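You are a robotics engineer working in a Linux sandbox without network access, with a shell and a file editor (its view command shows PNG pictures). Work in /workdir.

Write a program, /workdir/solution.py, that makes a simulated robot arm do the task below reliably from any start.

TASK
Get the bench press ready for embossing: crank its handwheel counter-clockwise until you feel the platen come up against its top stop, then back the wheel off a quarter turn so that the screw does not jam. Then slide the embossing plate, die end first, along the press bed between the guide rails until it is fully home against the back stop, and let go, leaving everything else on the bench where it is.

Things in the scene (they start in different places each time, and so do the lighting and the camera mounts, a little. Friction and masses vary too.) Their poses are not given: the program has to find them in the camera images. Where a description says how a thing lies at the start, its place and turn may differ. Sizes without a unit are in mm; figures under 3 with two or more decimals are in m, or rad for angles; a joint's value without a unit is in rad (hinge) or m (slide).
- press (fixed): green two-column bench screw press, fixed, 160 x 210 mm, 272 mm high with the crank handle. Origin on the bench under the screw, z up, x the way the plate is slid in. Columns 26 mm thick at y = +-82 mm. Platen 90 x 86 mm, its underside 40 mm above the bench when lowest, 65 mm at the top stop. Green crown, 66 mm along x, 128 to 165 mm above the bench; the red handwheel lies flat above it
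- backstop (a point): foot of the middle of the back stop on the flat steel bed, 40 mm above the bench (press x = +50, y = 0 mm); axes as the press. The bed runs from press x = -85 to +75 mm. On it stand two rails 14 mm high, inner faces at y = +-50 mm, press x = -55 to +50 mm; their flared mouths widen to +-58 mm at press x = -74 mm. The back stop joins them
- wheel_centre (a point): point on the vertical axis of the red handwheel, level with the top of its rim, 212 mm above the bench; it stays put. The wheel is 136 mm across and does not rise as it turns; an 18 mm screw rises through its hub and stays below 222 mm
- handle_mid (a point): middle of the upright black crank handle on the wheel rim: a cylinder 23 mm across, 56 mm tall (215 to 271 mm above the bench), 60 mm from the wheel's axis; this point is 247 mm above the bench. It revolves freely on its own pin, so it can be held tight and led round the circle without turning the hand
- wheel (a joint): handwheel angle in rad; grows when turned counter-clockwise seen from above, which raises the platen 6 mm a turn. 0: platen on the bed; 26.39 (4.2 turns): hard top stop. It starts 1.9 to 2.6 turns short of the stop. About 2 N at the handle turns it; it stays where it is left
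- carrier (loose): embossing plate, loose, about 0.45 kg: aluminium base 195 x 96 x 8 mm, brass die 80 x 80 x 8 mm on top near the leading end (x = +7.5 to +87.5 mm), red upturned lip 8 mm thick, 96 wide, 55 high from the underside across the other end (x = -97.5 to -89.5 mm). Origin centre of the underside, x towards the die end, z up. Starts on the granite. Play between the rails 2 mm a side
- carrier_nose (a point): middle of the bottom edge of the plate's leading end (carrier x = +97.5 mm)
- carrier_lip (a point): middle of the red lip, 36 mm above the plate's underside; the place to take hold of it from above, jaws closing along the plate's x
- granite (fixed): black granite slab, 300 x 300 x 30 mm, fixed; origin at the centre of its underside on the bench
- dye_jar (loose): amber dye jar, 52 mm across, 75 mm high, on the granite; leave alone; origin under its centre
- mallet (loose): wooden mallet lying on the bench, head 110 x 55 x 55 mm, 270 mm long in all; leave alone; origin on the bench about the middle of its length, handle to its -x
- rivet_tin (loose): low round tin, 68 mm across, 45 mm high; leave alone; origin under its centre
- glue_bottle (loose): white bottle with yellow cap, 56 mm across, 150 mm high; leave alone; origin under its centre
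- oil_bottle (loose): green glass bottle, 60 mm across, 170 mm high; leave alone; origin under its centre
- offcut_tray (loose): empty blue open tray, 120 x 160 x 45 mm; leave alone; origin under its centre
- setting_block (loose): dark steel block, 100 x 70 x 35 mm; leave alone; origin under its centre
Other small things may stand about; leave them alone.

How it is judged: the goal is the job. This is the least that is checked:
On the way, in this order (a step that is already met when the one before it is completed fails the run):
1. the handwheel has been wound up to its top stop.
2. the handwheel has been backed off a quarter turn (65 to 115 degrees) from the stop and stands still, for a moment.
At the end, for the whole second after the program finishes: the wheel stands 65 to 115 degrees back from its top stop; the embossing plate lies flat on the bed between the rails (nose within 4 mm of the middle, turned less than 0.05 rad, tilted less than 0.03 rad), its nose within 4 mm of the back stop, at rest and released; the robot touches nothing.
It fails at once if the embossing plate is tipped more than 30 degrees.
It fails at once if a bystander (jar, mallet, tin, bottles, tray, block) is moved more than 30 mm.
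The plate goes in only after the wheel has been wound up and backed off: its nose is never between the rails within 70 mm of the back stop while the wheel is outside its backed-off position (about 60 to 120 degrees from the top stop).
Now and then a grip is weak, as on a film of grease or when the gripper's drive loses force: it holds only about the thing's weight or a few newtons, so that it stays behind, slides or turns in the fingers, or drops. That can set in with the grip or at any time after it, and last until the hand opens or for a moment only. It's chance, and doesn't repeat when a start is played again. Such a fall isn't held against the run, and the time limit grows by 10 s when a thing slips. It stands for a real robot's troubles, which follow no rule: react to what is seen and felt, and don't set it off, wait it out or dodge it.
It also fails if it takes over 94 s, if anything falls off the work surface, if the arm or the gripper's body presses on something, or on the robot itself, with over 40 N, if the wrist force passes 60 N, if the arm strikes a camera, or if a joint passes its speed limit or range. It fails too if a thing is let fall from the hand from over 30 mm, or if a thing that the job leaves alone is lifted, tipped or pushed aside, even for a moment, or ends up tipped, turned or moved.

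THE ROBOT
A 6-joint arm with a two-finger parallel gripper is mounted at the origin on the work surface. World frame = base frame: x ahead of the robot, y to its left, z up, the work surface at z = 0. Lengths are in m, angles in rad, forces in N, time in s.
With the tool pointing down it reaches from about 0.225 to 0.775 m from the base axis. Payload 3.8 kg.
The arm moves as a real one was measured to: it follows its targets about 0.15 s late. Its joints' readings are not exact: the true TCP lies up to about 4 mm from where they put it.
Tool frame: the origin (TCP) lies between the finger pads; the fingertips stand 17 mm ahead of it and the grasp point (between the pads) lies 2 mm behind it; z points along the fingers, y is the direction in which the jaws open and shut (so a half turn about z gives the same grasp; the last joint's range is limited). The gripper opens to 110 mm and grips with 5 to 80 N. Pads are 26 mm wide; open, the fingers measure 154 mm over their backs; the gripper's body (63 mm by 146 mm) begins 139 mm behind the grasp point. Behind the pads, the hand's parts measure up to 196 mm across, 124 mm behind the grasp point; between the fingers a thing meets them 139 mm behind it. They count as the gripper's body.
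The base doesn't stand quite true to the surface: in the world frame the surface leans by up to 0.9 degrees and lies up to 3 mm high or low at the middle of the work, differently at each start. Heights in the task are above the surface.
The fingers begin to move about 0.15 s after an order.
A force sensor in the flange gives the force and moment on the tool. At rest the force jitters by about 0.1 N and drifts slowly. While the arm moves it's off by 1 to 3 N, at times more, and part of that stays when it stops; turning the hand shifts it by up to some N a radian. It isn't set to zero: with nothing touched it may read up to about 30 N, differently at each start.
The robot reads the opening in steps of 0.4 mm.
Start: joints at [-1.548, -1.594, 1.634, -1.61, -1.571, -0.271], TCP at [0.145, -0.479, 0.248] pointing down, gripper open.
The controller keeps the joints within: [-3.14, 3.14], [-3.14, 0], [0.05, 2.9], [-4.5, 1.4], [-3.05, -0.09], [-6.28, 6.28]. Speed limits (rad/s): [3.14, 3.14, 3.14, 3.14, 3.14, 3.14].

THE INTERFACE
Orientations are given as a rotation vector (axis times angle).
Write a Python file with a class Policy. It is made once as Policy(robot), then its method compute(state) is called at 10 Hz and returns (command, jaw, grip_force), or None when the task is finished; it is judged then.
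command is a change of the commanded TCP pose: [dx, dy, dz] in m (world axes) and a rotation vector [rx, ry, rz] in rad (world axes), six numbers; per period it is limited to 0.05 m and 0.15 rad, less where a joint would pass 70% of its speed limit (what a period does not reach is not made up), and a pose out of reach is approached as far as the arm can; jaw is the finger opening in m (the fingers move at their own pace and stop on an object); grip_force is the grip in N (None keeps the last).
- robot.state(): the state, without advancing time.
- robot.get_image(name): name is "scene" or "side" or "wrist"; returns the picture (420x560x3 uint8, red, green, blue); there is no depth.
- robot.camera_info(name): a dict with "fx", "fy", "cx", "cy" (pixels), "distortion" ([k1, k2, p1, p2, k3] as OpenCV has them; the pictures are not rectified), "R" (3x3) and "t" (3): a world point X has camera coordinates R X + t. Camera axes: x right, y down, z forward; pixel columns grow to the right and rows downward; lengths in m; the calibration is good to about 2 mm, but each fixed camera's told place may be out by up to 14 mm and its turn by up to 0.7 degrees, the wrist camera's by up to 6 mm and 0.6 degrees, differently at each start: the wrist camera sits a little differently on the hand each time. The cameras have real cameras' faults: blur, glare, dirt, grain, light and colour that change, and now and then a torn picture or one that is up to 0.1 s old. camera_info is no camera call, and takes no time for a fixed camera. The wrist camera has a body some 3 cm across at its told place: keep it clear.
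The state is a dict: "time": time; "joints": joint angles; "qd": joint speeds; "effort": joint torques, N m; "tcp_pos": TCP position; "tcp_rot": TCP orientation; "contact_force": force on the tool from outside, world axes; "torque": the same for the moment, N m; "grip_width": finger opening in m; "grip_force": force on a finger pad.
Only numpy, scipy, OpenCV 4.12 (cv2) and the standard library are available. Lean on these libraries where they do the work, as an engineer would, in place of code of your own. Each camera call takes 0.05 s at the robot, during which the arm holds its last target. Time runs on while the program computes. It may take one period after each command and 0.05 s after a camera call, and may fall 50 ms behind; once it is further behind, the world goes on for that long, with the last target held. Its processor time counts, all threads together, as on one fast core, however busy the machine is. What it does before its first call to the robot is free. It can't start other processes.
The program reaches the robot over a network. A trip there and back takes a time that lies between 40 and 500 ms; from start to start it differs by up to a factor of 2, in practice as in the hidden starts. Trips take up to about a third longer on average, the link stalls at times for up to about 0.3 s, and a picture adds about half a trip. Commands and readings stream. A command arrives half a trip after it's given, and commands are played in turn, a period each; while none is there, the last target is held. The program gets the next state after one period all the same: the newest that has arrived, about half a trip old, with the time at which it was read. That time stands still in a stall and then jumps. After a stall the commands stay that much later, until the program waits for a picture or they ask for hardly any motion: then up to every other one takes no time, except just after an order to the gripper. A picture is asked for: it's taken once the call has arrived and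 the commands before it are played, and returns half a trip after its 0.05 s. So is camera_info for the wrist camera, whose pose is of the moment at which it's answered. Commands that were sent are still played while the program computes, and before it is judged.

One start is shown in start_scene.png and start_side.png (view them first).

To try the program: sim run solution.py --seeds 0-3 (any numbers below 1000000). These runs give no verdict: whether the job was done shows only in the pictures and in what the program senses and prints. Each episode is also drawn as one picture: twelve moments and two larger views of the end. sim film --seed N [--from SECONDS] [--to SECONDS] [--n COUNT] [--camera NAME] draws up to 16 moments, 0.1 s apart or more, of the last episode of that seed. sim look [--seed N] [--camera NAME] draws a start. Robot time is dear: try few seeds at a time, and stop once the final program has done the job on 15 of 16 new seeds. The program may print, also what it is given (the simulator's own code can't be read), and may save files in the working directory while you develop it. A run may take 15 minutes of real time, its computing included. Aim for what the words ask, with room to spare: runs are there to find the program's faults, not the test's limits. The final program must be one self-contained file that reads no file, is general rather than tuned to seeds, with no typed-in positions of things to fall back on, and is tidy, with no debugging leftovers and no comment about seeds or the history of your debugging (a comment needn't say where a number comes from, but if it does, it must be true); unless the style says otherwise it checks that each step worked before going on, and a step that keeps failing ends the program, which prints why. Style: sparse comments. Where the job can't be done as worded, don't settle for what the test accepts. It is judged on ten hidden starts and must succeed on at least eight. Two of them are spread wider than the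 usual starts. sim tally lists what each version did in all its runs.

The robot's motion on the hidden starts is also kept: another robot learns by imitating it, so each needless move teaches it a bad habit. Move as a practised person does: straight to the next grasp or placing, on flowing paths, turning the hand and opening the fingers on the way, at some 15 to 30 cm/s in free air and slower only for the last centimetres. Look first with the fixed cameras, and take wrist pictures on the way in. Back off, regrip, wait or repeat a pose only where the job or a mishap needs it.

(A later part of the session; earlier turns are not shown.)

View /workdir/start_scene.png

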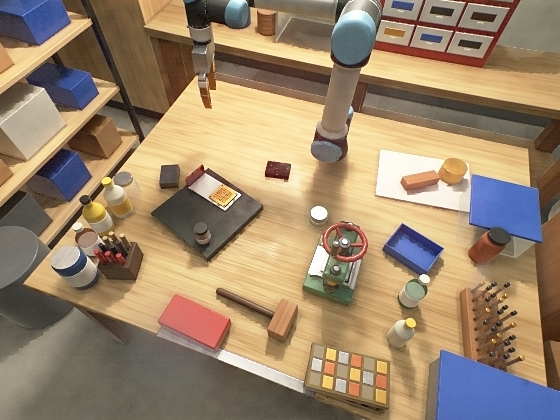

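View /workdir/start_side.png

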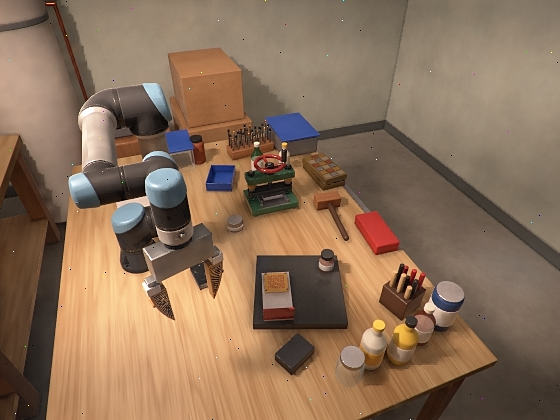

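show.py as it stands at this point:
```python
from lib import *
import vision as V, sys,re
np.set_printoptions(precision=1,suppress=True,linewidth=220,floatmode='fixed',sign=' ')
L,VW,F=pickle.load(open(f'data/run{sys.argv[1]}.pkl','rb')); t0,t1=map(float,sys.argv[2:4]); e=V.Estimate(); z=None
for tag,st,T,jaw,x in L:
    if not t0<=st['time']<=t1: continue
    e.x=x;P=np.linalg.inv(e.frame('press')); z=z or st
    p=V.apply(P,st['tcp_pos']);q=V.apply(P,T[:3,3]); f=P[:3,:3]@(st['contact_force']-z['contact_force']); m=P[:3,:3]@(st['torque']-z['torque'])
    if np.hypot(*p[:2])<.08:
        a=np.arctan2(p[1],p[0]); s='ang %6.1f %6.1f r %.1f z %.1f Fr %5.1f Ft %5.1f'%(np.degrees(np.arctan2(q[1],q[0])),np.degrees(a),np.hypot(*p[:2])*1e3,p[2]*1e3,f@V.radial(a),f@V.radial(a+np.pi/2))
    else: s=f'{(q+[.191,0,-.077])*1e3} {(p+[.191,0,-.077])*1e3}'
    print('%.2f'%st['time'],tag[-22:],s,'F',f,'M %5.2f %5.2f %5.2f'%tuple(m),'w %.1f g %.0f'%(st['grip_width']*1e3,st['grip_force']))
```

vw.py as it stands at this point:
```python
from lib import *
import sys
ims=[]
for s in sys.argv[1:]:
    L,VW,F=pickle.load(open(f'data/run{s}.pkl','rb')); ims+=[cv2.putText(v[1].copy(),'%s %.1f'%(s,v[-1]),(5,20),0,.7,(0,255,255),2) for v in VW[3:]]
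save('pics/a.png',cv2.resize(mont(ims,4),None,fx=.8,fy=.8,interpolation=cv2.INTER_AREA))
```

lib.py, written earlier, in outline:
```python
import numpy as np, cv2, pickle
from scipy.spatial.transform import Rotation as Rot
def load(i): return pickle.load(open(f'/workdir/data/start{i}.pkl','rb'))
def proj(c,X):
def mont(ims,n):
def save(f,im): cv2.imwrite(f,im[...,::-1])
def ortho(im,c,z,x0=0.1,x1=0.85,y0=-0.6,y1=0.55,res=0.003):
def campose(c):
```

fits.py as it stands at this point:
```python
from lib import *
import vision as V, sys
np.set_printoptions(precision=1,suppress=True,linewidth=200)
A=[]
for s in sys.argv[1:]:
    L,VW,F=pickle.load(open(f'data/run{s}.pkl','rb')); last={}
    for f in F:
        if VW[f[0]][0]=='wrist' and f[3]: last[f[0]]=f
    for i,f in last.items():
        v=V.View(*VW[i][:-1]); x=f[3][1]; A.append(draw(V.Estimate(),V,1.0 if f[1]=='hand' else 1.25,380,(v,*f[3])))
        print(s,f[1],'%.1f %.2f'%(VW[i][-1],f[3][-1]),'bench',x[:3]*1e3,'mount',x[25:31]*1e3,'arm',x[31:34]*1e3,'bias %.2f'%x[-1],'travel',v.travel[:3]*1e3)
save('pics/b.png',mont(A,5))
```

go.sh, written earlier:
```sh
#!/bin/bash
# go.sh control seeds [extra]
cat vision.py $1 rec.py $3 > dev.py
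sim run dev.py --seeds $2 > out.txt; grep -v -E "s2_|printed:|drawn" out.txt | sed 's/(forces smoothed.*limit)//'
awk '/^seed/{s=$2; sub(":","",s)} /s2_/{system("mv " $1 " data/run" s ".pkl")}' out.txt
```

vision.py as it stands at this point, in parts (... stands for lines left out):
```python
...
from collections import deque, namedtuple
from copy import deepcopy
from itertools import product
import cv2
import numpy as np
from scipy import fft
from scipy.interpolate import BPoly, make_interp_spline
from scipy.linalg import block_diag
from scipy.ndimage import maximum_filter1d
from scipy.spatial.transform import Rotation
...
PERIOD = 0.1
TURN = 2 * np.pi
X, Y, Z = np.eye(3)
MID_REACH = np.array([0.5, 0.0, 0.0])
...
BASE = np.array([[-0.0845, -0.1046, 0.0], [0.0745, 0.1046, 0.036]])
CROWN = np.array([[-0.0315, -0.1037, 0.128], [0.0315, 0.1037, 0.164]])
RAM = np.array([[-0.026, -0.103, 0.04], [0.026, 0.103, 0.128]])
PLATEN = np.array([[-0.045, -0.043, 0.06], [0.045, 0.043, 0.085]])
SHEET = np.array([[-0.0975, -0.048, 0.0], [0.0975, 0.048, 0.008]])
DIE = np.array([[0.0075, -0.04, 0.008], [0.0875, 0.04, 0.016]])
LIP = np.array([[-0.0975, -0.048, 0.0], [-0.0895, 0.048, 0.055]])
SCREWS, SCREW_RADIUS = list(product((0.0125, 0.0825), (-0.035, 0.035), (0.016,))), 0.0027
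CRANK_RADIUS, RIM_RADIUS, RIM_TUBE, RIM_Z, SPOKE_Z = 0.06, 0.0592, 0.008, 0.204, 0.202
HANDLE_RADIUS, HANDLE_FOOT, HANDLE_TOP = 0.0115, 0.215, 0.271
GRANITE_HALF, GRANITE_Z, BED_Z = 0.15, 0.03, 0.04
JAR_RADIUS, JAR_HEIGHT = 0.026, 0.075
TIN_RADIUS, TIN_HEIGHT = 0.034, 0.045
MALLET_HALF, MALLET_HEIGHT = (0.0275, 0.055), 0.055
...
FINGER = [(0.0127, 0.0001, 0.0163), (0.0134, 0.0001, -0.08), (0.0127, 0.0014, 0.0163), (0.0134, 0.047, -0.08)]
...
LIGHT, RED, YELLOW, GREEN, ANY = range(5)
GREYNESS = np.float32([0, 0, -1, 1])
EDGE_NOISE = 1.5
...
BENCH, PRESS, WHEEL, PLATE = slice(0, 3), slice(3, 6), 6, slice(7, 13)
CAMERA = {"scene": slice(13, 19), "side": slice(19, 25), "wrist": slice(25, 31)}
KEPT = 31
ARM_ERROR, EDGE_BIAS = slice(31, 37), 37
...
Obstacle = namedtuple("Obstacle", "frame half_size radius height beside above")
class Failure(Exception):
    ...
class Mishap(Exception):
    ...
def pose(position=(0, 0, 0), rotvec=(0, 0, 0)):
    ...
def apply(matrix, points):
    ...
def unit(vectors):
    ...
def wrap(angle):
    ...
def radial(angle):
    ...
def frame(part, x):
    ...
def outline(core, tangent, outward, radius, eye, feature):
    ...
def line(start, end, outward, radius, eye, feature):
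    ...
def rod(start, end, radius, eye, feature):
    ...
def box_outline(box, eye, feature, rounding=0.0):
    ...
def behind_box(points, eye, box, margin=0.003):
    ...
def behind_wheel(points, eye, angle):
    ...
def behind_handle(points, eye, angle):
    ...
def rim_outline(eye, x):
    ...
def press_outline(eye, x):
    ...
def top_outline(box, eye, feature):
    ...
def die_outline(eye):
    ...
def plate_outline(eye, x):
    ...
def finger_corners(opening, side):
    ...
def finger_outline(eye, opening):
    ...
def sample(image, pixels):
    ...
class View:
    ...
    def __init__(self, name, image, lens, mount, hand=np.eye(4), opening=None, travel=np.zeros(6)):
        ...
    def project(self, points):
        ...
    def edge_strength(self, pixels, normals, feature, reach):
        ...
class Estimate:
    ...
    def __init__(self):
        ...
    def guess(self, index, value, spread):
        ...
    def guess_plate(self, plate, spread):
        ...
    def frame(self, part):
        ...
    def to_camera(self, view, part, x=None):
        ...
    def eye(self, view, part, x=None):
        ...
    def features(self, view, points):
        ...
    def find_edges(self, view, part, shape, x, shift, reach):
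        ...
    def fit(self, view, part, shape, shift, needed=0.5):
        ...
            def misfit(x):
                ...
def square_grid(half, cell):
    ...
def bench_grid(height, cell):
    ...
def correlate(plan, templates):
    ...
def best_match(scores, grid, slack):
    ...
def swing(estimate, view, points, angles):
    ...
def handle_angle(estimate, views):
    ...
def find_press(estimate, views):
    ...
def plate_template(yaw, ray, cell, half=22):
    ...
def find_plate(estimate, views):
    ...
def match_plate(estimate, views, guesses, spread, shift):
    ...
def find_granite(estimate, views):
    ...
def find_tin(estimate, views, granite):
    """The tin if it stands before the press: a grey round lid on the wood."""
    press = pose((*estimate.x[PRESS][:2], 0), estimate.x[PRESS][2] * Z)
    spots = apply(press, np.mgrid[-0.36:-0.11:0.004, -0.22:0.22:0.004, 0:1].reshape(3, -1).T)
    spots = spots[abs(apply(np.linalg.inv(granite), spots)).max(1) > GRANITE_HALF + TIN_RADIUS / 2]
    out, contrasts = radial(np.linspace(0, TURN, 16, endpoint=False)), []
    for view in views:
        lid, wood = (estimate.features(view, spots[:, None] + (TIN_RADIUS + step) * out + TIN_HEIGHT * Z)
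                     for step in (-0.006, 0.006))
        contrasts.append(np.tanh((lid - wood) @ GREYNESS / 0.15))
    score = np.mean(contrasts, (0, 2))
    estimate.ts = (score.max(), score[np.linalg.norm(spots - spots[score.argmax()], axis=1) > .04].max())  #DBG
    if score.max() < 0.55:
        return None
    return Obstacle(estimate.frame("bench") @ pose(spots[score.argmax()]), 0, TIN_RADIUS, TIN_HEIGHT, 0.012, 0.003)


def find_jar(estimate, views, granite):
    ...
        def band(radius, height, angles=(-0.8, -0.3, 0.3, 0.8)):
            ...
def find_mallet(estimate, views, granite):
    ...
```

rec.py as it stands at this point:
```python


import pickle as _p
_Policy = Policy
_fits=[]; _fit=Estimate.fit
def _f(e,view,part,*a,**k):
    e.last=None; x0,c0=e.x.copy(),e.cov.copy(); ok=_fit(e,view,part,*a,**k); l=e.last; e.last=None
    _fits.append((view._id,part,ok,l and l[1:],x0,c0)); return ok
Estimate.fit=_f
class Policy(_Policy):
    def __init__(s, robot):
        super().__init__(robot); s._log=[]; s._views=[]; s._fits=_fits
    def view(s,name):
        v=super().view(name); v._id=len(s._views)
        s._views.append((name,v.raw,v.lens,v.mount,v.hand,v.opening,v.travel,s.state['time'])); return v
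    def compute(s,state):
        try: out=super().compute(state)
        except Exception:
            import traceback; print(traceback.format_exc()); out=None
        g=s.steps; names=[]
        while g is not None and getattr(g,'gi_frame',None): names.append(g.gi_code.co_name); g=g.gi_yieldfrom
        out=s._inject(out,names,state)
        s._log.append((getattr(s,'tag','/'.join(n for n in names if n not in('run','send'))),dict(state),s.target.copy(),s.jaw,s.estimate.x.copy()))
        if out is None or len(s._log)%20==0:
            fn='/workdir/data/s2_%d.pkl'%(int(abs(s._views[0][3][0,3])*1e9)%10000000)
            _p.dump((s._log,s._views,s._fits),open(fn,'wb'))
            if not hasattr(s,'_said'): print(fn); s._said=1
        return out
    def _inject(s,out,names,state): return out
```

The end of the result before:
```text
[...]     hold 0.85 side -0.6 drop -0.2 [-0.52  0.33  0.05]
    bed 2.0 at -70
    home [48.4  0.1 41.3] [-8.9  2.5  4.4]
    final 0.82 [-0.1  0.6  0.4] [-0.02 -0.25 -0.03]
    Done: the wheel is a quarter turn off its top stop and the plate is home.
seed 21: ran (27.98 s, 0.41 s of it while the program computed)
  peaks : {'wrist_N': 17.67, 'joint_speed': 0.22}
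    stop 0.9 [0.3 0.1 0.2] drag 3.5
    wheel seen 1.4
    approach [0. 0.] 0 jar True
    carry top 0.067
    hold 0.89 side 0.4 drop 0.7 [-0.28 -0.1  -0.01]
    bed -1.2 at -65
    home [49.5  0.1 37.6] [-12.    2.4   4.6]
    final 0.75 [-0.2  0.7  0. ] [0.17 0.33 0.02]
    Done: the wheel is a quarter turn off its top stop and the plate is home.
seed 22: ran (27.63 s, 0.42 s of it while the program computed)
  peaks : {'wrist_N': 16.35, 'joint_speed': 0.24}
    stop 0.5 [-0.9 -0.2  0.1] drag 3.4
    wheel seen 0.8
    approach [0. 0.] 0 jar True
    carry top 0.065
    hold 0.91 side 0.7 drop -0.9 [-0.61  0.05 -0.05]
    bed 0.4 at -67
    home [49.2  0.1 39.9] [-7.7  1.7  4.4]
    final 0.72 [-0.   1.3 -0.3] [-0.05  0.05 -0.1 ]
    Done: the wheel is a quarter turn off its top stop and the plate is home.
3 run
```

```bash
cd /workdir; python3 show.py 14 17.9 21 | cut -c1-150; sim film --seed 14 --from 23 --to 31 --n 12 --camera wrist; sim film --seed 14 --from 24 --to 30 --n 6 --camera scene; python3 vw.py 14 21 22
```

View /workdir/pics/a.png

```text
17.98 rasp_plate/move/follow [-215.5  228.8  -10.3] [-215.4  228.7    5.8] F [ 0.0  0.0  0.0] M  0.00  0.00  0.00 w 29.9 g 0
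18.07 p_plate/close/wait_for [-215.5  228.8  -10.3] [-215.4  228.8   -2.5] F [-0.6 -0.1 -0.2] M -0.02 -0.02 -0.00 w 29.9 g 0
18.18 p_plate/close/wait_for [-215.5  228.8  -10.3] [-215.4  228.8   -7.3] F [-0.1  0.2  0.0] M -0.01 -0.00  0.01 w 29.9 g 0
18.27 p_plate/close/wait_for [-215.5  228.8  -10.3] [-215.4  228.9   -9.5] F [-0.3  0.8  0.3] M  0.01 -0.00  0.01 w 29.5 g 0
18.38 p_plate/close/wait_for [-215.5  228.8  -10.3] [-215.6  228.8  -10.0] F [ 6.1 -0.9  3.1] M -0.44 -1.69  0.01 w 6.8 g 30
18.48 ert_plate/carry/follow [-215.5  228.8   -6.0] [-215.5  228.8  -10.1] F [ 1.3  1.9  4.2] M  0.37 -0.40  0.02 w 5.7 g 70
18.57 ert_plate/carry/follow [-215.5  228.6    1.3] [-215.5  228.8  -10.1] F [-0.1  0.7  0.7] M  0.05  0.06  0.02 w 6.0 g 39
18.68 recover_plate/wait_for [-215.5  228.6    1.3] [-215.4  228.9   -8.7] F [-0.8  1.0 -0.8] M  0.03  0.20  0.01 w 7.6 g 8
18.77 recover_plate/wait_for [-215.5  228.6    1.3] [-215.4  228.8   -4.2] F [ 0.6  0.6 -0.6] M -0.03 -0.09  0.00 w 7.6 g 8
18.88 _plate/set_down/follow [-215.5  228.5   -1.1] [-215.5  228.6   -0.5] F [ 0.5  0.4 -0.3] M -0.05 -0.22  0.00 w 7.6 g 8
18.98 _plate/set_down/follow [-215.5  228.6   -5.2] [-215.4  228.6    0.7] F [ 0.3  0.8 -0.4] M -0.02 -0.16 -0.00 w 7.6 g 8
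19.07 _plate/set_down/follow [-215.5  228.6   -6.8] [-215.5  228.5    0.3] F [ 0.5  0.3  0.7] M -0.03 -0.23 -0.01 w 7.6 g 8
19.18 er_plate/open/wait_for [-215.5  228.6   -6.8] [-215.5  228.5   -2.2] F [-0.4  0.9  1.1] M -0.04 -0.15  0.00 w 7.6 g 8
19.27 er_plate/open/wait_for [-215.5  228.6   -6.8] [-215.5  228.6   -4.8] F [-0.2  0.3  0.7] M -0.02 -0.01 -0.01 w 7.6 g 8
19.38 er_plate/open/wait_for [-215.5  228.6   -6.8] [-215.5  228.6   -6.2] F [-0.4  0.8  0.5] M  0.00  0.04 -0.02 w 8.3 g 0
19.48 over_plate/move/follow [-215.5  228.6   -3.9] [-215.5  228.6   -6.6] F [-0.0  0.5  0.8] M -0.01 -0.01  0.01 w 26.1 g 0
19.57 over_plate/move/follow [-215.5  228.6    4.6] [-215.5  228.6   -6.7] F [-0.2  0.5 -0.1] M -0.01  0.01  0.00 w 29.5 g 0
19.68 over_plate/move/follow [-215.5  228.6   18.9] [-215.4  228.6   -5.7] F [-0.1  0.4 -0.1] M -0.02 -0.01  0.00 w 29.9 g 0
19.77 over_plate/move/follow [-215.4  228.5   38.8] [-215.4  228.7   -1.2] F [-0.1  0.4 -0.7] M -0.01 -0.02 -0.01 w 29.9 g 0
19.88 over_plate/move/follow [-215.4  228.4   59.7] [-215.4  228.7    8.1] F [ 0.2 -0.4 -0.7] M  0.00 -0.05 -0.02 w 29.9 g 0
19.98 over_plate/move/follow [-215.3  228.3   76.8] [-215.5  228.6   23.0] F [-0.4  0.6  0.4] M -0.01 -0.03  0.01 w 29.9 g 0
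20.07 over_plate/move/follow [-215.2  228.2   90.1] [-215.7  228.3   41.7] F [ 0.6  0.0 -0.1] M -0.02 -0.03  0.02 w 29.9 g 0
20.18 over_plate/move/follow [-215.2  228.1   99.6] [-215.7  228.1   60.6] F [-0.1 -0.2 -0.0] M -0.02 -0.04  0.00 w 29.9 g 0
20.27 over_plate/move/follow [-215.2  228.0  105.3] [-215.7  228.0   76.9] F [-0.5  0.5  0.2] M -0.03 -0.04 -0.02 w 29.9 g 0
20.38 over_plate/move/follow [-215.2  228.0  107.3] [-215.5  228.0   89.7] F [ 0.0  0.5  0.6] M -0.00 -0.03  0.01 w 29.9 g 0
20.48 persist/recover_plate [-215.2  228.0  107.3] [-215.4  228.0   98.8] F [ 0.2  0.9 -0.1] M -0.03 -0.05  0.00 w 29.9 g 0
20.57 rasp_plate/move/follow [-215.2  228.1  104.2] [-215.3  227.9  104.1] F [-0.3  0.2  0.7] M -0.03 -0.03  0.00 w 29.9 g 0
picture: /workdir/pics/part_0_14.png
picture: /workdir/pics/part_1_14.png
```

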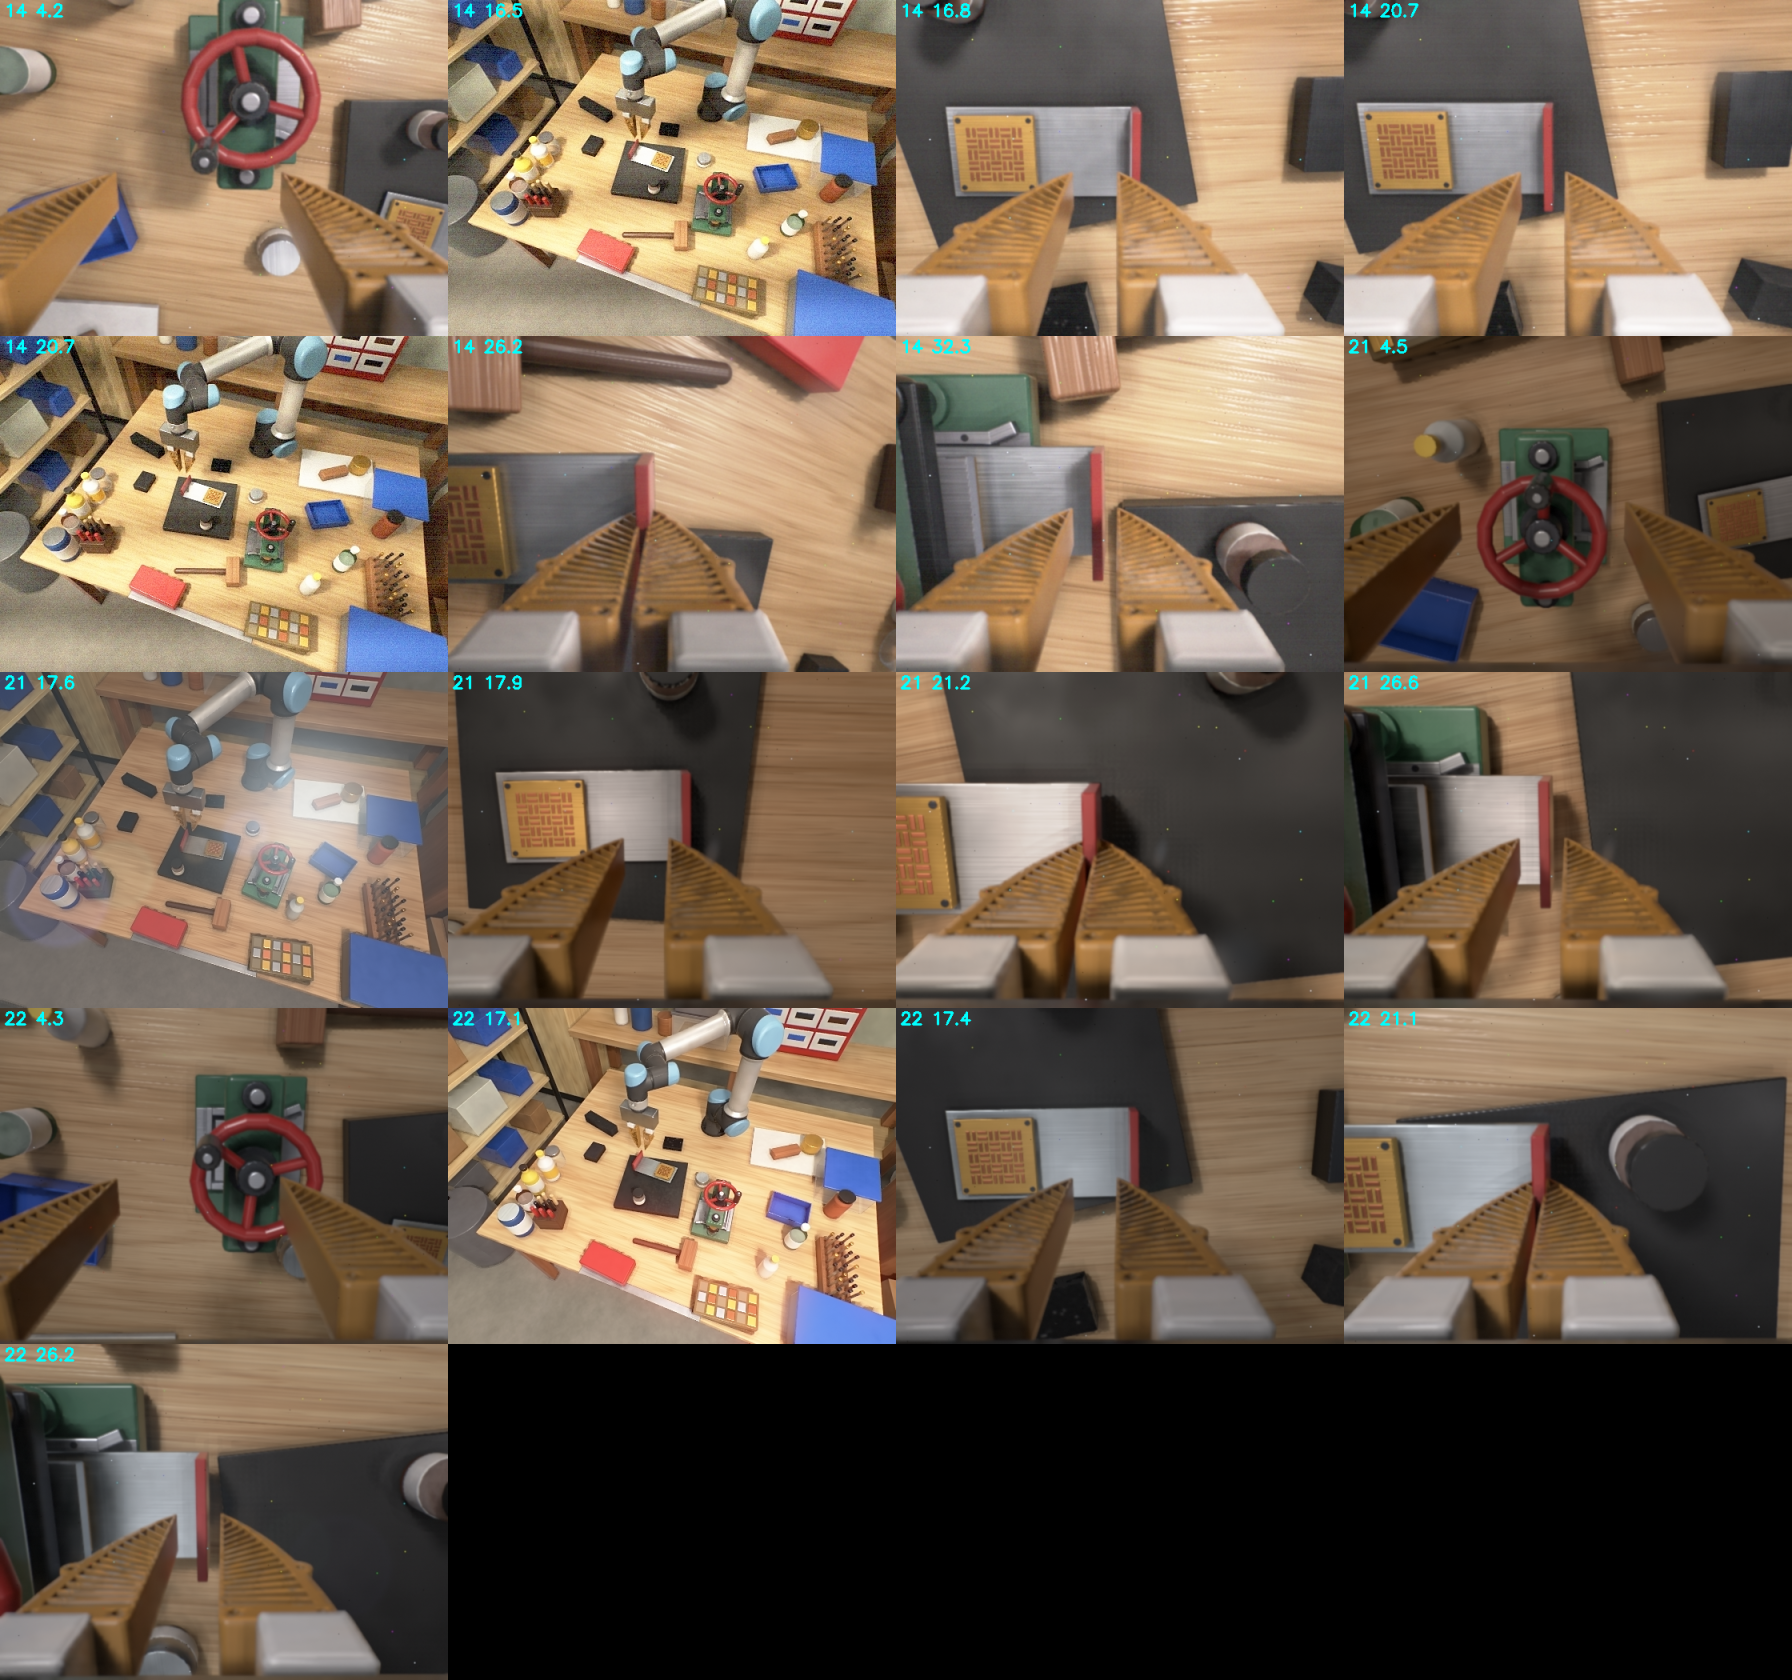

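```bash
cd /workdir; python3 - <<'E'
s=open('vision.py').read()
s=s.replace('''    spots = apply(press, np.mgrid[-0.36:-0.11:0.004, -0.22:0.22:0.004, 0:1].reshape(3, -1).T)
''','''    local = np.mgrid[-0.36:-0.06:0.004, -0.28:0.28:0.004, 0:1].reshape(3, -1).T
    spots = apply(press, local[(abs(local[:, :2]) > TIN_RADIUS - BASE[0, :2]).any(1)])
''')
open('vision.py','w').write(s)
s=open('rec.py').read()
s=s.replace("        if out is None or","        if out is None: s.view('scene'); s.view('side')\n        if out is None or")
open('rec.py','w').write(s)
E
cat > inj.py <<'E'
def _inj(s,out,names,state):
    if out is None: return out
    where,when,kind=MODE; d=s.__dict__
    if where in names: d['_n']=d.get('_n',0)+1
    if '_t' not in d and where in names and (d['_n']>=when if isinstance(when,int) else s.nose_in_press(s.target)[0]>when):
        d['_t']=0; print('INJECT',MODE,round(state['time'],1))
        if kind.startswith('bias'):
            k=float(kind[4:]); s.estimate.x[3:5]+=s.estimate.frame('press')[:2,1]*k*1e-3; s.estimate.x[5]+=.012
    if d.get('_t',-1)>=0:
        d['_t']+=1
        if out[1]>0: d['_t']=-1
        elif kind=='weak' or kind=='blip' and d['_t']<=1: return out[0],out[1],5
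        elif kind=='drop' and d['_t']<=3: return out[0],(.07 if where in('wind_up','back_off') else .014),out[2]
    return out
Policy._inject=_inj
E
cat > inj.sh <<'E'
#!/bin/bash
(echo "MODE=$2"; cat inj.py) > inj_.py; ./go.sh ctl.py $1 inj_.py | grep -v -E "wheel seen|carry top|^1 run"
E
chmod +x inj.sh
./inj.sh 0 "('wind_up',25,'drop')"; ./inj.sh 1 "('back_off',3,'weak')"; ./inj.sh 2 "('carry',-.2,'weak')"; ./inj.sh 3 "('carry',-.13,'drop')"; ./inj.sh 8 "('slide_home',-.06,'weak')"; ./inj.sh 9 "('slide_home',-.025,'drop')"; ./inj.sh 10 "('grasp_plate',20,'bias5')"
```

```text
seed 0: ran (33.46 s, 0.41 s of it while the program computed)
  peaks : {'wrist_N': 22.26, 'joint_speed': 0.23}
    INJECT ('wind_up', 25, 'drop') 8.2
    At 8.5 s, setting the wheel: the grip gave way (43.1 mm, 0 N)
    stop 0.8 [-0.4 -1.1 -0.1] drag 3.5
    approach [0. 0.] 0 jar True
    hold 0.81 side 1.5 drop -7.3 [ 1.09  0.09 -0.07]
    At 24.9 s, the plate has shifted 7 mm in the fingers
    hold 0.81 side 0.2 drop -0.3 [-0.02 -0.08 -0.05]
    bed -3.6 at -62
    home [50.7  0.1 35.3] [-10.7   2.4   4.6]
    final 0.84 [-1.4  1.6  0.8] [-0.4   0.25  0.7 ]
    Done: the wheel is a quarter turn off its top stop and the plate is home.
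seed 1: ran (33.82 s, 0.4 s of it while the program computed)
  peaks : {'wrist_N': 17.51, 'joint_speed': 0.23}
    stop 1.1 [-0.8 -0.8 -0.1] drag 3.3
    INJECT ('back_off', 3, 'weak') 13.5
    At 13.6 s, setting the wheel: the grip gave way (21.9 mm, 5 N)
    approach [0. 0.] 0 jar True
    hold 0.81 side 0.9 drop -2.6 [ 0.   -0.36  0.07]
    bed 0.5 at -68
    home [50.6 -0.1 40.2] [-9.5 -0.4  4.7]
    final 0.87 [-0.4  2.   0.5] [ 0.14 -0.3   0.35]
    Done: the wheel is a quarter turn off its top stop and the plate is home.
seed 2: ran (35.55 s, 1.85 s of it while the program computed)
  peaks : {'wrist_N': 19.54, 'joint_speed': 0.24}
    stop 0.6 [-3.  -0.7  0.1] drag 3.3
    approach [0. 0.] 0 jar True
    hold 0.91 side 1.2 drop -12.0 [-0.    0.44 -0.36]
    At 20.6 s, the plate has shifted 12 mm in the fingers
    INJECT ('carry', -0.2, 'weak') 21.4
    At 21.4 s, inserting the plate: the grip gave way (8.3 mm, 5 N)
    refound 0.85 [-193.  -36.   30.] [-0.5 -0.6 75.7]
    hold 0.99 side 0.9 drop -3.3 [ 0.75  0.2  -0.26]
    bed 2.1 at -71
    home [51.8  0.2 40.8] [-8.6  1.8  3. ]
    final 0.85 [-1.  -1.6 -0.1] [-0.29  0.3  -0.2 ]
    Done: the wheel is a quarter turn off its top stop and the plate is home.
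seed 3: ran (44.25 s, 3.94 s of it while the program computed)
  peaks : {'wrist_N': 28.83, 'joint_speed': 0.24}
    stop 0.2 [-2.9 -0.5 -0.6] drag 3.3
    approach [0. 0.] 0 jar True
    INJECT ('carry', -0.13, 'drop') 21.0
    At 21.2 s, inserting the plate: the grip gave way (6.4 mm, 26 N)
    refound 0.81 [-115.   -2.    1.] [-0.1  9.7 92. ]
    At 26.7 s, inserting the plate: the grip gave way (0.8 mm, 0 N)
    refound 0.84 [-115.   -3.    1.] [ 0.1 10.  91.5]
    At 31.4 s, inserting the plate: the grip gave way (1.1 mm, 2 N)
    refound 0.82 [-120.   -3.    1.] [-0.  10.3 91.7]
    hold 0.85 side 0.4 drop -5.5 [ 0.18  0.51 -0.31]
    At 36.7 s, the plate has shifted 6 mm in the fingers
    hold 0.86 side 0.1 drop -0.2 [ 0.15  0.43 -0.31]
    bed -2.9 at -62
    home [49.   0.2 35.9] [-10.6   2.3   3.9]
    final 0.91 [-0.7  0.2  0.1] [-0.01  0.57 -0.11]
    Done: the wheel is a quarter turn off its top stop and the plate is home.
seed 8: ran (35.48 s, 1.56 s of it while the program computed)
  peaks : {'wrist_N': 15.37, 'joint_speed': 0.25}
    stop 1.1 [-0.1  0.8  0.1] drag 3.0
    approach [0. 0.] 0 jar True
    hold 0.83 side 0.9 drop -7.5 [-0.19  0.31 -0.05]
    At 20.0 s, the plate has shifted 8 mm in the fingers
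    hold 0.85 side 0.5 drop 0.2 [ 0.32  0.29 -0.11]
    bed -2.2 at -63
    INJECT ('slide_home', -0.06, 'weak') 23.2
    At 23.4 s, inserting the plate: the grip gave way (7.9 mm, 5 N)
    refound 0.94 [-62.  -0.  43.] [  0.1 -13.7  96.8]
    bed 1.4 at -62
    home [50.6 -0.4 40.8] [-11.1  -0.2   4. ]
    final 0.88 [-1.3  1.   1.4] [ 0.14 -0.75  0.3 ]
    Done: the wheel is a quarter turn off its top stop and the plate is home.
seed 9: ran (41.18 s, 2.27 s of it while the program computed)
  peaks : {'wrist_N': 22.64, 'joint_speed': 0.23}
    stop 0.6 [-1.4  0.1  0.3] drag 3.5
    approach [0. 0.] 0 jar True
    hold 0.92 side 1.4 drop -1.5 [-0.67  0.01 -0.14]
    bed 0.5 at -68
    INJECT ('slide_home', -0.025, 'drop') 25.3
    At 25.6 s, inserting the plate: the grip gave way (12.1 mm, 0 N)
    refound 0.83 [-5.  1. 49.] [-0.4 -7.1 97.8]
    At 30.4 s, inserting the plate: the grip gave way (7.2 mm, 16 N)
    refound 0.77 [-4.  0. 49.] [-0.  -7.4 96.9]
    bed 0.2 at -4
    home [50.2  0.5 39.4] [-10.8   0.9   4. ]
    final 0.91 [-0.7  2.7  0.9] [ 0.14 -0.39  0.49]
    Done: the wheel is a quarter turn off its top stop and the plate is home.
seed 10: ran (29.1 s, 0.41 s of it while the program computed)
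  peaks : {'wrist_N': 17.19, 'joint_speed': 0.22}
    stop 0.8 [-3.2  0.2 -0.1] drag 3.5
    approach [0. 0.] 0 jar True
    hold 0.86 side 1.2 drop -2.0 [-0.53 -0.15 -0.14]
    bed 1.1 at -69
    home [48.1  0.2 40.2] [-7.7  1.6  4. ]
    final 0.82 [-0.8  2.7  0.4] [0.34 0.05 0.4 ]
    Done: the wheel is a quarter turn off its top stop and the plate is home.
```

```bash
cd /workdir; cat > gw.py <<'E'
from lib import *
import sys
for s in sys.argv[1:]:
    L,VW,F=pickle.load(open(f'data/run{s}.pkl','rb')); last=None;o=[]
    for tag,st,T,jaw,x in L:
        k=('%.1f/%.0f'%(st['grip_width']*1e3,st['grip_force']),tag.split('/')[2:3])
        if 'insert' in tag and jaw==0 and k!=last: o.append('%.1f:%s:%s'%(st['time'],k[1][0][:2],k[0]))
        last=k
    print(s,*o)
E
python3 gw.py 0 1 2 3 8 9 10 15; python3 show.py 3 24.6 27.2 | cut -c1-150;  python3 show.py 9 29 31 | cut -c1-150; python3 fits.py 0 8 3 >/dev/null; python3 vw.py 3 9
```

View /workdir/pics/b.png

```text
0 22.9:gr:9.4/0 23.0:ca:5.7/70 23.2:ca:4.9/70 25.3:sl:4.9/70
1 24.0:gr:11.0/0 24.1:ca:5.7/70 26.6:sl:5.7/70
2 19.3:gr:11.0/0 19.4:ca:5.7/70 20.2:ca:5.7/47 20.3:ca:4.9/70 26.8:gr:11.0/0 26.9:ca:5.3/70 28.3:sl:5.3/70
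3 19.2:gr:29.5/0 19.3:gr:6.8/29 19.4:ca:5.7/70 25.9:gr:29.5/0 26.0:gr:6.8/29 26.1:ca:5.7/70 26.2:ca:5.3/61 26.3:ca:5.7/57 26.4:ca:5.3/57 26.5:ca:4.9/57 30.6:gr:29.5/0 30.7:gr:6.8/29 30.8:ca:5.3/70 30.9:ca:5.3/57 31.0:ca:6.0/36 31.2:ca:5.7/36 35.3:gr:29.5/0 35.4:gr:6.8/28 35.5:ca:5.3/70 37.1:sl:5.3/70 41.3:sl:4.9/70
8 19.4:gr:7.9/3 19.4:ca:5.7/70 19.9:ca:4.9/70 21.9:sl:4.9/70 28.0:gr:29.9/2 28.1:gr:7.9/4 28.2:mo:4.2/70 29.2:wa:4.2/70 29.4:sl:4.2/70
9 20.6:gr:13.2/0 20.7:ca:5.7/70 23.2:sl:5.7/70 30.1:gr:13.2/0 30.2:mo:5.7/70 34.9:gr:13.2/0 35.0:mo:5.3/70 35.6:wa:5.3/70 35.8:sl:5.3/70
10 19.9:gr:9.4/0 20.0:ca:5.7/70 22.3:sl:5.7/70
15 19.3:gr:7.9/1 19.4:ca:5.7/70 21.2:sl:5.7/70
24.68 rasp_plate/move/follow [-114.8   -1.6   98.5] [-118.6   -1.9  107.7] F [ 0.0  0.0  0.0] M  0.00  0.00  0.00 w 29.9 g 0
24.78 rasp_plate/move/follow [-110.1   -1.4   87.0] [-118.2   -1.9  106.8] F [-0.1  0.3  0.6] M  0.02  0.03  0.03 w 29.9 g 0
24.88 rasp_plate/move/follow [-103.9   -1.0   70.6] [-116.8   -1.9  103.2] F [-0.3  0.4  1.3] M  0.02  0.07  0.00 w 29.9 g 0
24.98 rasp_plate/move/follow [-99.8  -0.7  51.6] [-113.8   -1.8   95.6] F [ 0.7  0.4  0.6] M  0.02  0.05  0.02 w 29.9 g 0
25.08 rasp_plate/move/follow [-99.4  -0.5  33.4] [-109.2   -1.6   83.4] F [ 0.0  0.3  0.5] M  0.02 -0.04  0.02 w 29.9 g 0
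25.18 rasp_plate/move/follow [-101.3   -0.5   18.6] [-104.3   -1.4   67.2] F [ 0.3 -1.3  1.4] M  0.02 -0.17  0.01 w 29.9 g 0
25.28 rasp_plate/move/follow [-103.2   -0.5    7.1] [-101.2   -1.1   49.3] F [ 0.8 -1.0 -0.0] M -0.01 -0.31  0.02 w 29.9 g 0
25.38 rasp_plate/move/follow [-104.6   -0.5   -1.1] [-100.6   -0.8   32.5] F [ 0.6 -0.8  0.2] M  0.02 -0.38  0.02 w 29.9 g 0
25.48 rasp_plate/move/follow [-105.4   -0.5   -5.9] [-101.7   -0.7   18.3] F [-0.6  0.1  0.3] M  0.01 -0.41  0.02 w 29.9 g 0
25.58 rasp_plate/move/follow [-105.8   -0.5   -7.7] [-103.2   -0.5    7.3] F [ 0.5  0.6 -0.0] M  0.03 -0.42  0.02 w 29.9 g 0
25.68 p_plate/close/wait_for [-105.8   -0.5   -7.7] [-104.4   -0.5   -0.4] F [-0.6  0.2  0.2] M  0.03 -0.43  0.03 w 29.9 g 0
25.78 p_plate/close/wait_for [-105.8   -0.5   -7.7] [-105.2   -0.4   -4.9] F [ 0.3  0.1  0.2] M  0.02 -0.43  0.01 w 29.9 g 0
25.88 p_plate/close/wait_for [-105.8   -0.5   -7.7] [-105.6   -0.4   -6.9] F [-0.0  0.1  0.5] M  0.03 -0.43  0.02 w 29.5 g 0
25.98 p_plate/close/wait_for [-105.8   -0.5   -7.7] [-105.6   -0.4   -7.5] F [-4.4  1.3  2.1] M  0.29  0.77 -0.05 w 6.8 g 29
26.08 ert_plate/carry/follow [-105.8   -0.5   -4.8] [-105.7   -0.4   -7.6] F [ 1.5  1.1  0.9] M  0.29 -0.53 -0.03 w 5.7 g 70
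26.18 ert_plate/carry/follow [-106.2   -0.5    3.5] [-105.6   -0.5   -7.6] F [ 2.8  0.8  2.1] M  0.30 -0.93 -0.02 w 5.3 g 61
26.28 ert_plate/carry/follow [-108.0   -0.8   16.5] [-105.5   -0.2   -6.9] F [ 0.5 -0.0 -5.0] M -0.01 -0.49  0.01 w 5.7 g 57
26.38 ert_plate/carry/follow [-109.4   -1.0   27.4] [-105.6   -0.1   -2.7] F [ 0.1 -0.7 -5.4] M  0.02 -0.57  0.01 w 5.3 g 57
26.48 ert_plate/carry/follow [-107.4   -1.0   33.9] [-106.4   -0.3    6.0] F [ 0.6 -0.2 -4.6] M  0.04 -0.59  0.01 w 4.9 g 57
26.58 recover_plate/wait_for [-107.4   -1.0   33.9] [-107.8   -0.8   17.0] F [ 0.9  0.7 -1.0] M  0.00 -0.67  0.02 w 3.0 g 57
26.81 er_plate/open/wait_for [-107.4   -1.0   33.9] [-107.9   -1.2   32.4] F [-0.3 -0.4  0.5] M  0.02 -0.13  0.03 w 0.4 g 0
26.91 er_plate/open/wait_for [-107.4   -1.0   33.9] [-107.6   -1.0   33.5] F [-0.2 -0.1  0.4] M  0.03 -0.14  0.01 w 0.4 g 0
27.01 er_plate/open/wait_for [-107.4   -1.0   33.9] [-107.5   -1.0   33.8] F [ 0.3  0.1  0.0] M  0.02 -0.17  0.01 w 1.1 g 0
27.11 over_plate/move/follow [-107.2   -1.0   36.8] [-107.4   -1.0   33.9] F [-0.0  0.0 -0.1] M  0.03 -0.14  0.01 w 23.8 g 0
29.04 rasp_plate/move/follow [-15.3   0.0  65.8] [-15.6   0.3 102.5] F [ 0.0  0.0  0.0] M  0.00  0.00  0.00 w 29.9 g 0
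29.14 rasp_plate/move/follow [-14.4  -0.1  44.9] [-15.6   0.1  95.9] F [-0.3 -0.4  1.0] M -0.03 -0.02 -0.02 w 29.9 g 0
29.24 rasp_plate/move/follow [-12.9  -0.3  26.7] [-15.5  -0.1  84.4] F [-0.1 -0.1  0.7] M -0.04 -0.02 -0.01 w 29.9 g 0
29.34 rasp_plate/move/follow [-11.2  -0.3  11.8] [-15.2  -0.3  68.3] F [-0.3  0.8  0.5] M -0.03  0.06 -0.02 w 29.9 g 0
29.44 rasp_plate/move/follow [-9.7 -0.4  0.3] [-14.4  -0.4  49.4] F [-0.1 -0.2  0.4] M -0.02  0.17 -0.02 w 29.9 g 0
29.54 rasp_plate/move/follow [-8.7 -0.5 -8.0] [-13.2  -0.4  31.4] F [-1.1  0.4 -0.5] M -0.03  0.24 -0.01 w 29.9 g 0
29.64 rasp_plate/move/follow [ -8.1  -0.5 -12.8] [-11.7  -0.4  16.1] F [-0.7 -0.2 -0.1] M -0.02  0.28 -0.00 w 29.9 g 0
29.74 rasp_plate/move/follow [ -7.9  -0.5 -14.6] [-10.3  -0.4   3.9] F [ 0.1  0.3  0.8] M -0.02  0.30 -0.01 w 29.9 g 0
29.84 p_plate/close/wait_for [ -7.9  -0.5 -14.6] [-9.2 -0.4 -5.0] F [-0.3  0.1  0.1] M -0.02  0.31 -0.01 w 29.9 g 0
29.94 p_plate/close/wait_for [ -7.9  -0.5 -14.6] [ -8.4  -0.4 -10.6] F [ 0.6 -0.5 -0.3] M -0.02  0.32 -0.02 w 29.9 g 0
30.04 p_plate/close/wait_for [ -7.9  -0.5 -14.6] [ -8.0  -0.4 -13.4] F [ 0.6 -0.6 -0.1] M -0.00  0.30 -0.00 w 29.9 g 0
30.14 p_plate/close/wait_for [ -7.9  -0.5 -14.6] [ -7.9  -0.4 -14.3] F [-0.3 -0.4  0.2] M -0.03  0.31 -0.02 w 13.2 g 0
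30.24 sert_plate/move/follow [ -7.4  -0.3 -12.1] [ -7.9  -0.5 -14.5] F [ 0.8 -0.7  0.4] M -0.08  0.40 -0.13 w 5.7 g 70
30.34 sert_plate/move/follow [-6.8  0.0 -8.6] [ -7.9  -0.5 -14.5] F [ 0.5 -0.6  0.5] M -0.03  0.41 -0.11 w 5.7 g 70
30.44 recover_plate/wait_for [-6.8  0.0 -8.6] [ -7.9  -0.4 -14.1] F [-0.9 -0.7 -1.2] M -0.09  0.63 -0.04 w 7.2 g 16
30.54 recover_plate/wait_for [-6.8  0.0 -8.6] [ -7.7  -0.1 -12.4] F [-1.8 -0.7 -2.3] M -0.08  0.66 -0.03 w 7.2 g 15
30.64 _plate/set_down/follow [-6.6  0.5 -7.7] [ -7.2  -0.0 -10.0] F [-0.8 -0.8 -1.3] M -0.04  0.62 -0.02 w 7.2 g 15
30.74 _plate/set_down/follow [-6.5  1.0 -6.6] [-6.9  0.1 -9.0] F [-0.9 -0.3 -1.3] M -0.06  0.57 -0.03 w 7.2 g 15
30.84 _plate/set_down/follow [-6.4  1.3 -5.9] [-6.8  0.2 -8.6] F [-0.4 -1.0 -1.8] M -0.11  0.42 -0.03 w 7.2 g 15
30.94 er_plate/open/wait_for [-6.4  1.3 -5.9] [-6.7  0.6 -7.9] F [-0.4 -1.0 -1.8] M -0.10  0.26 -0.03 w 7.2 g 15
```

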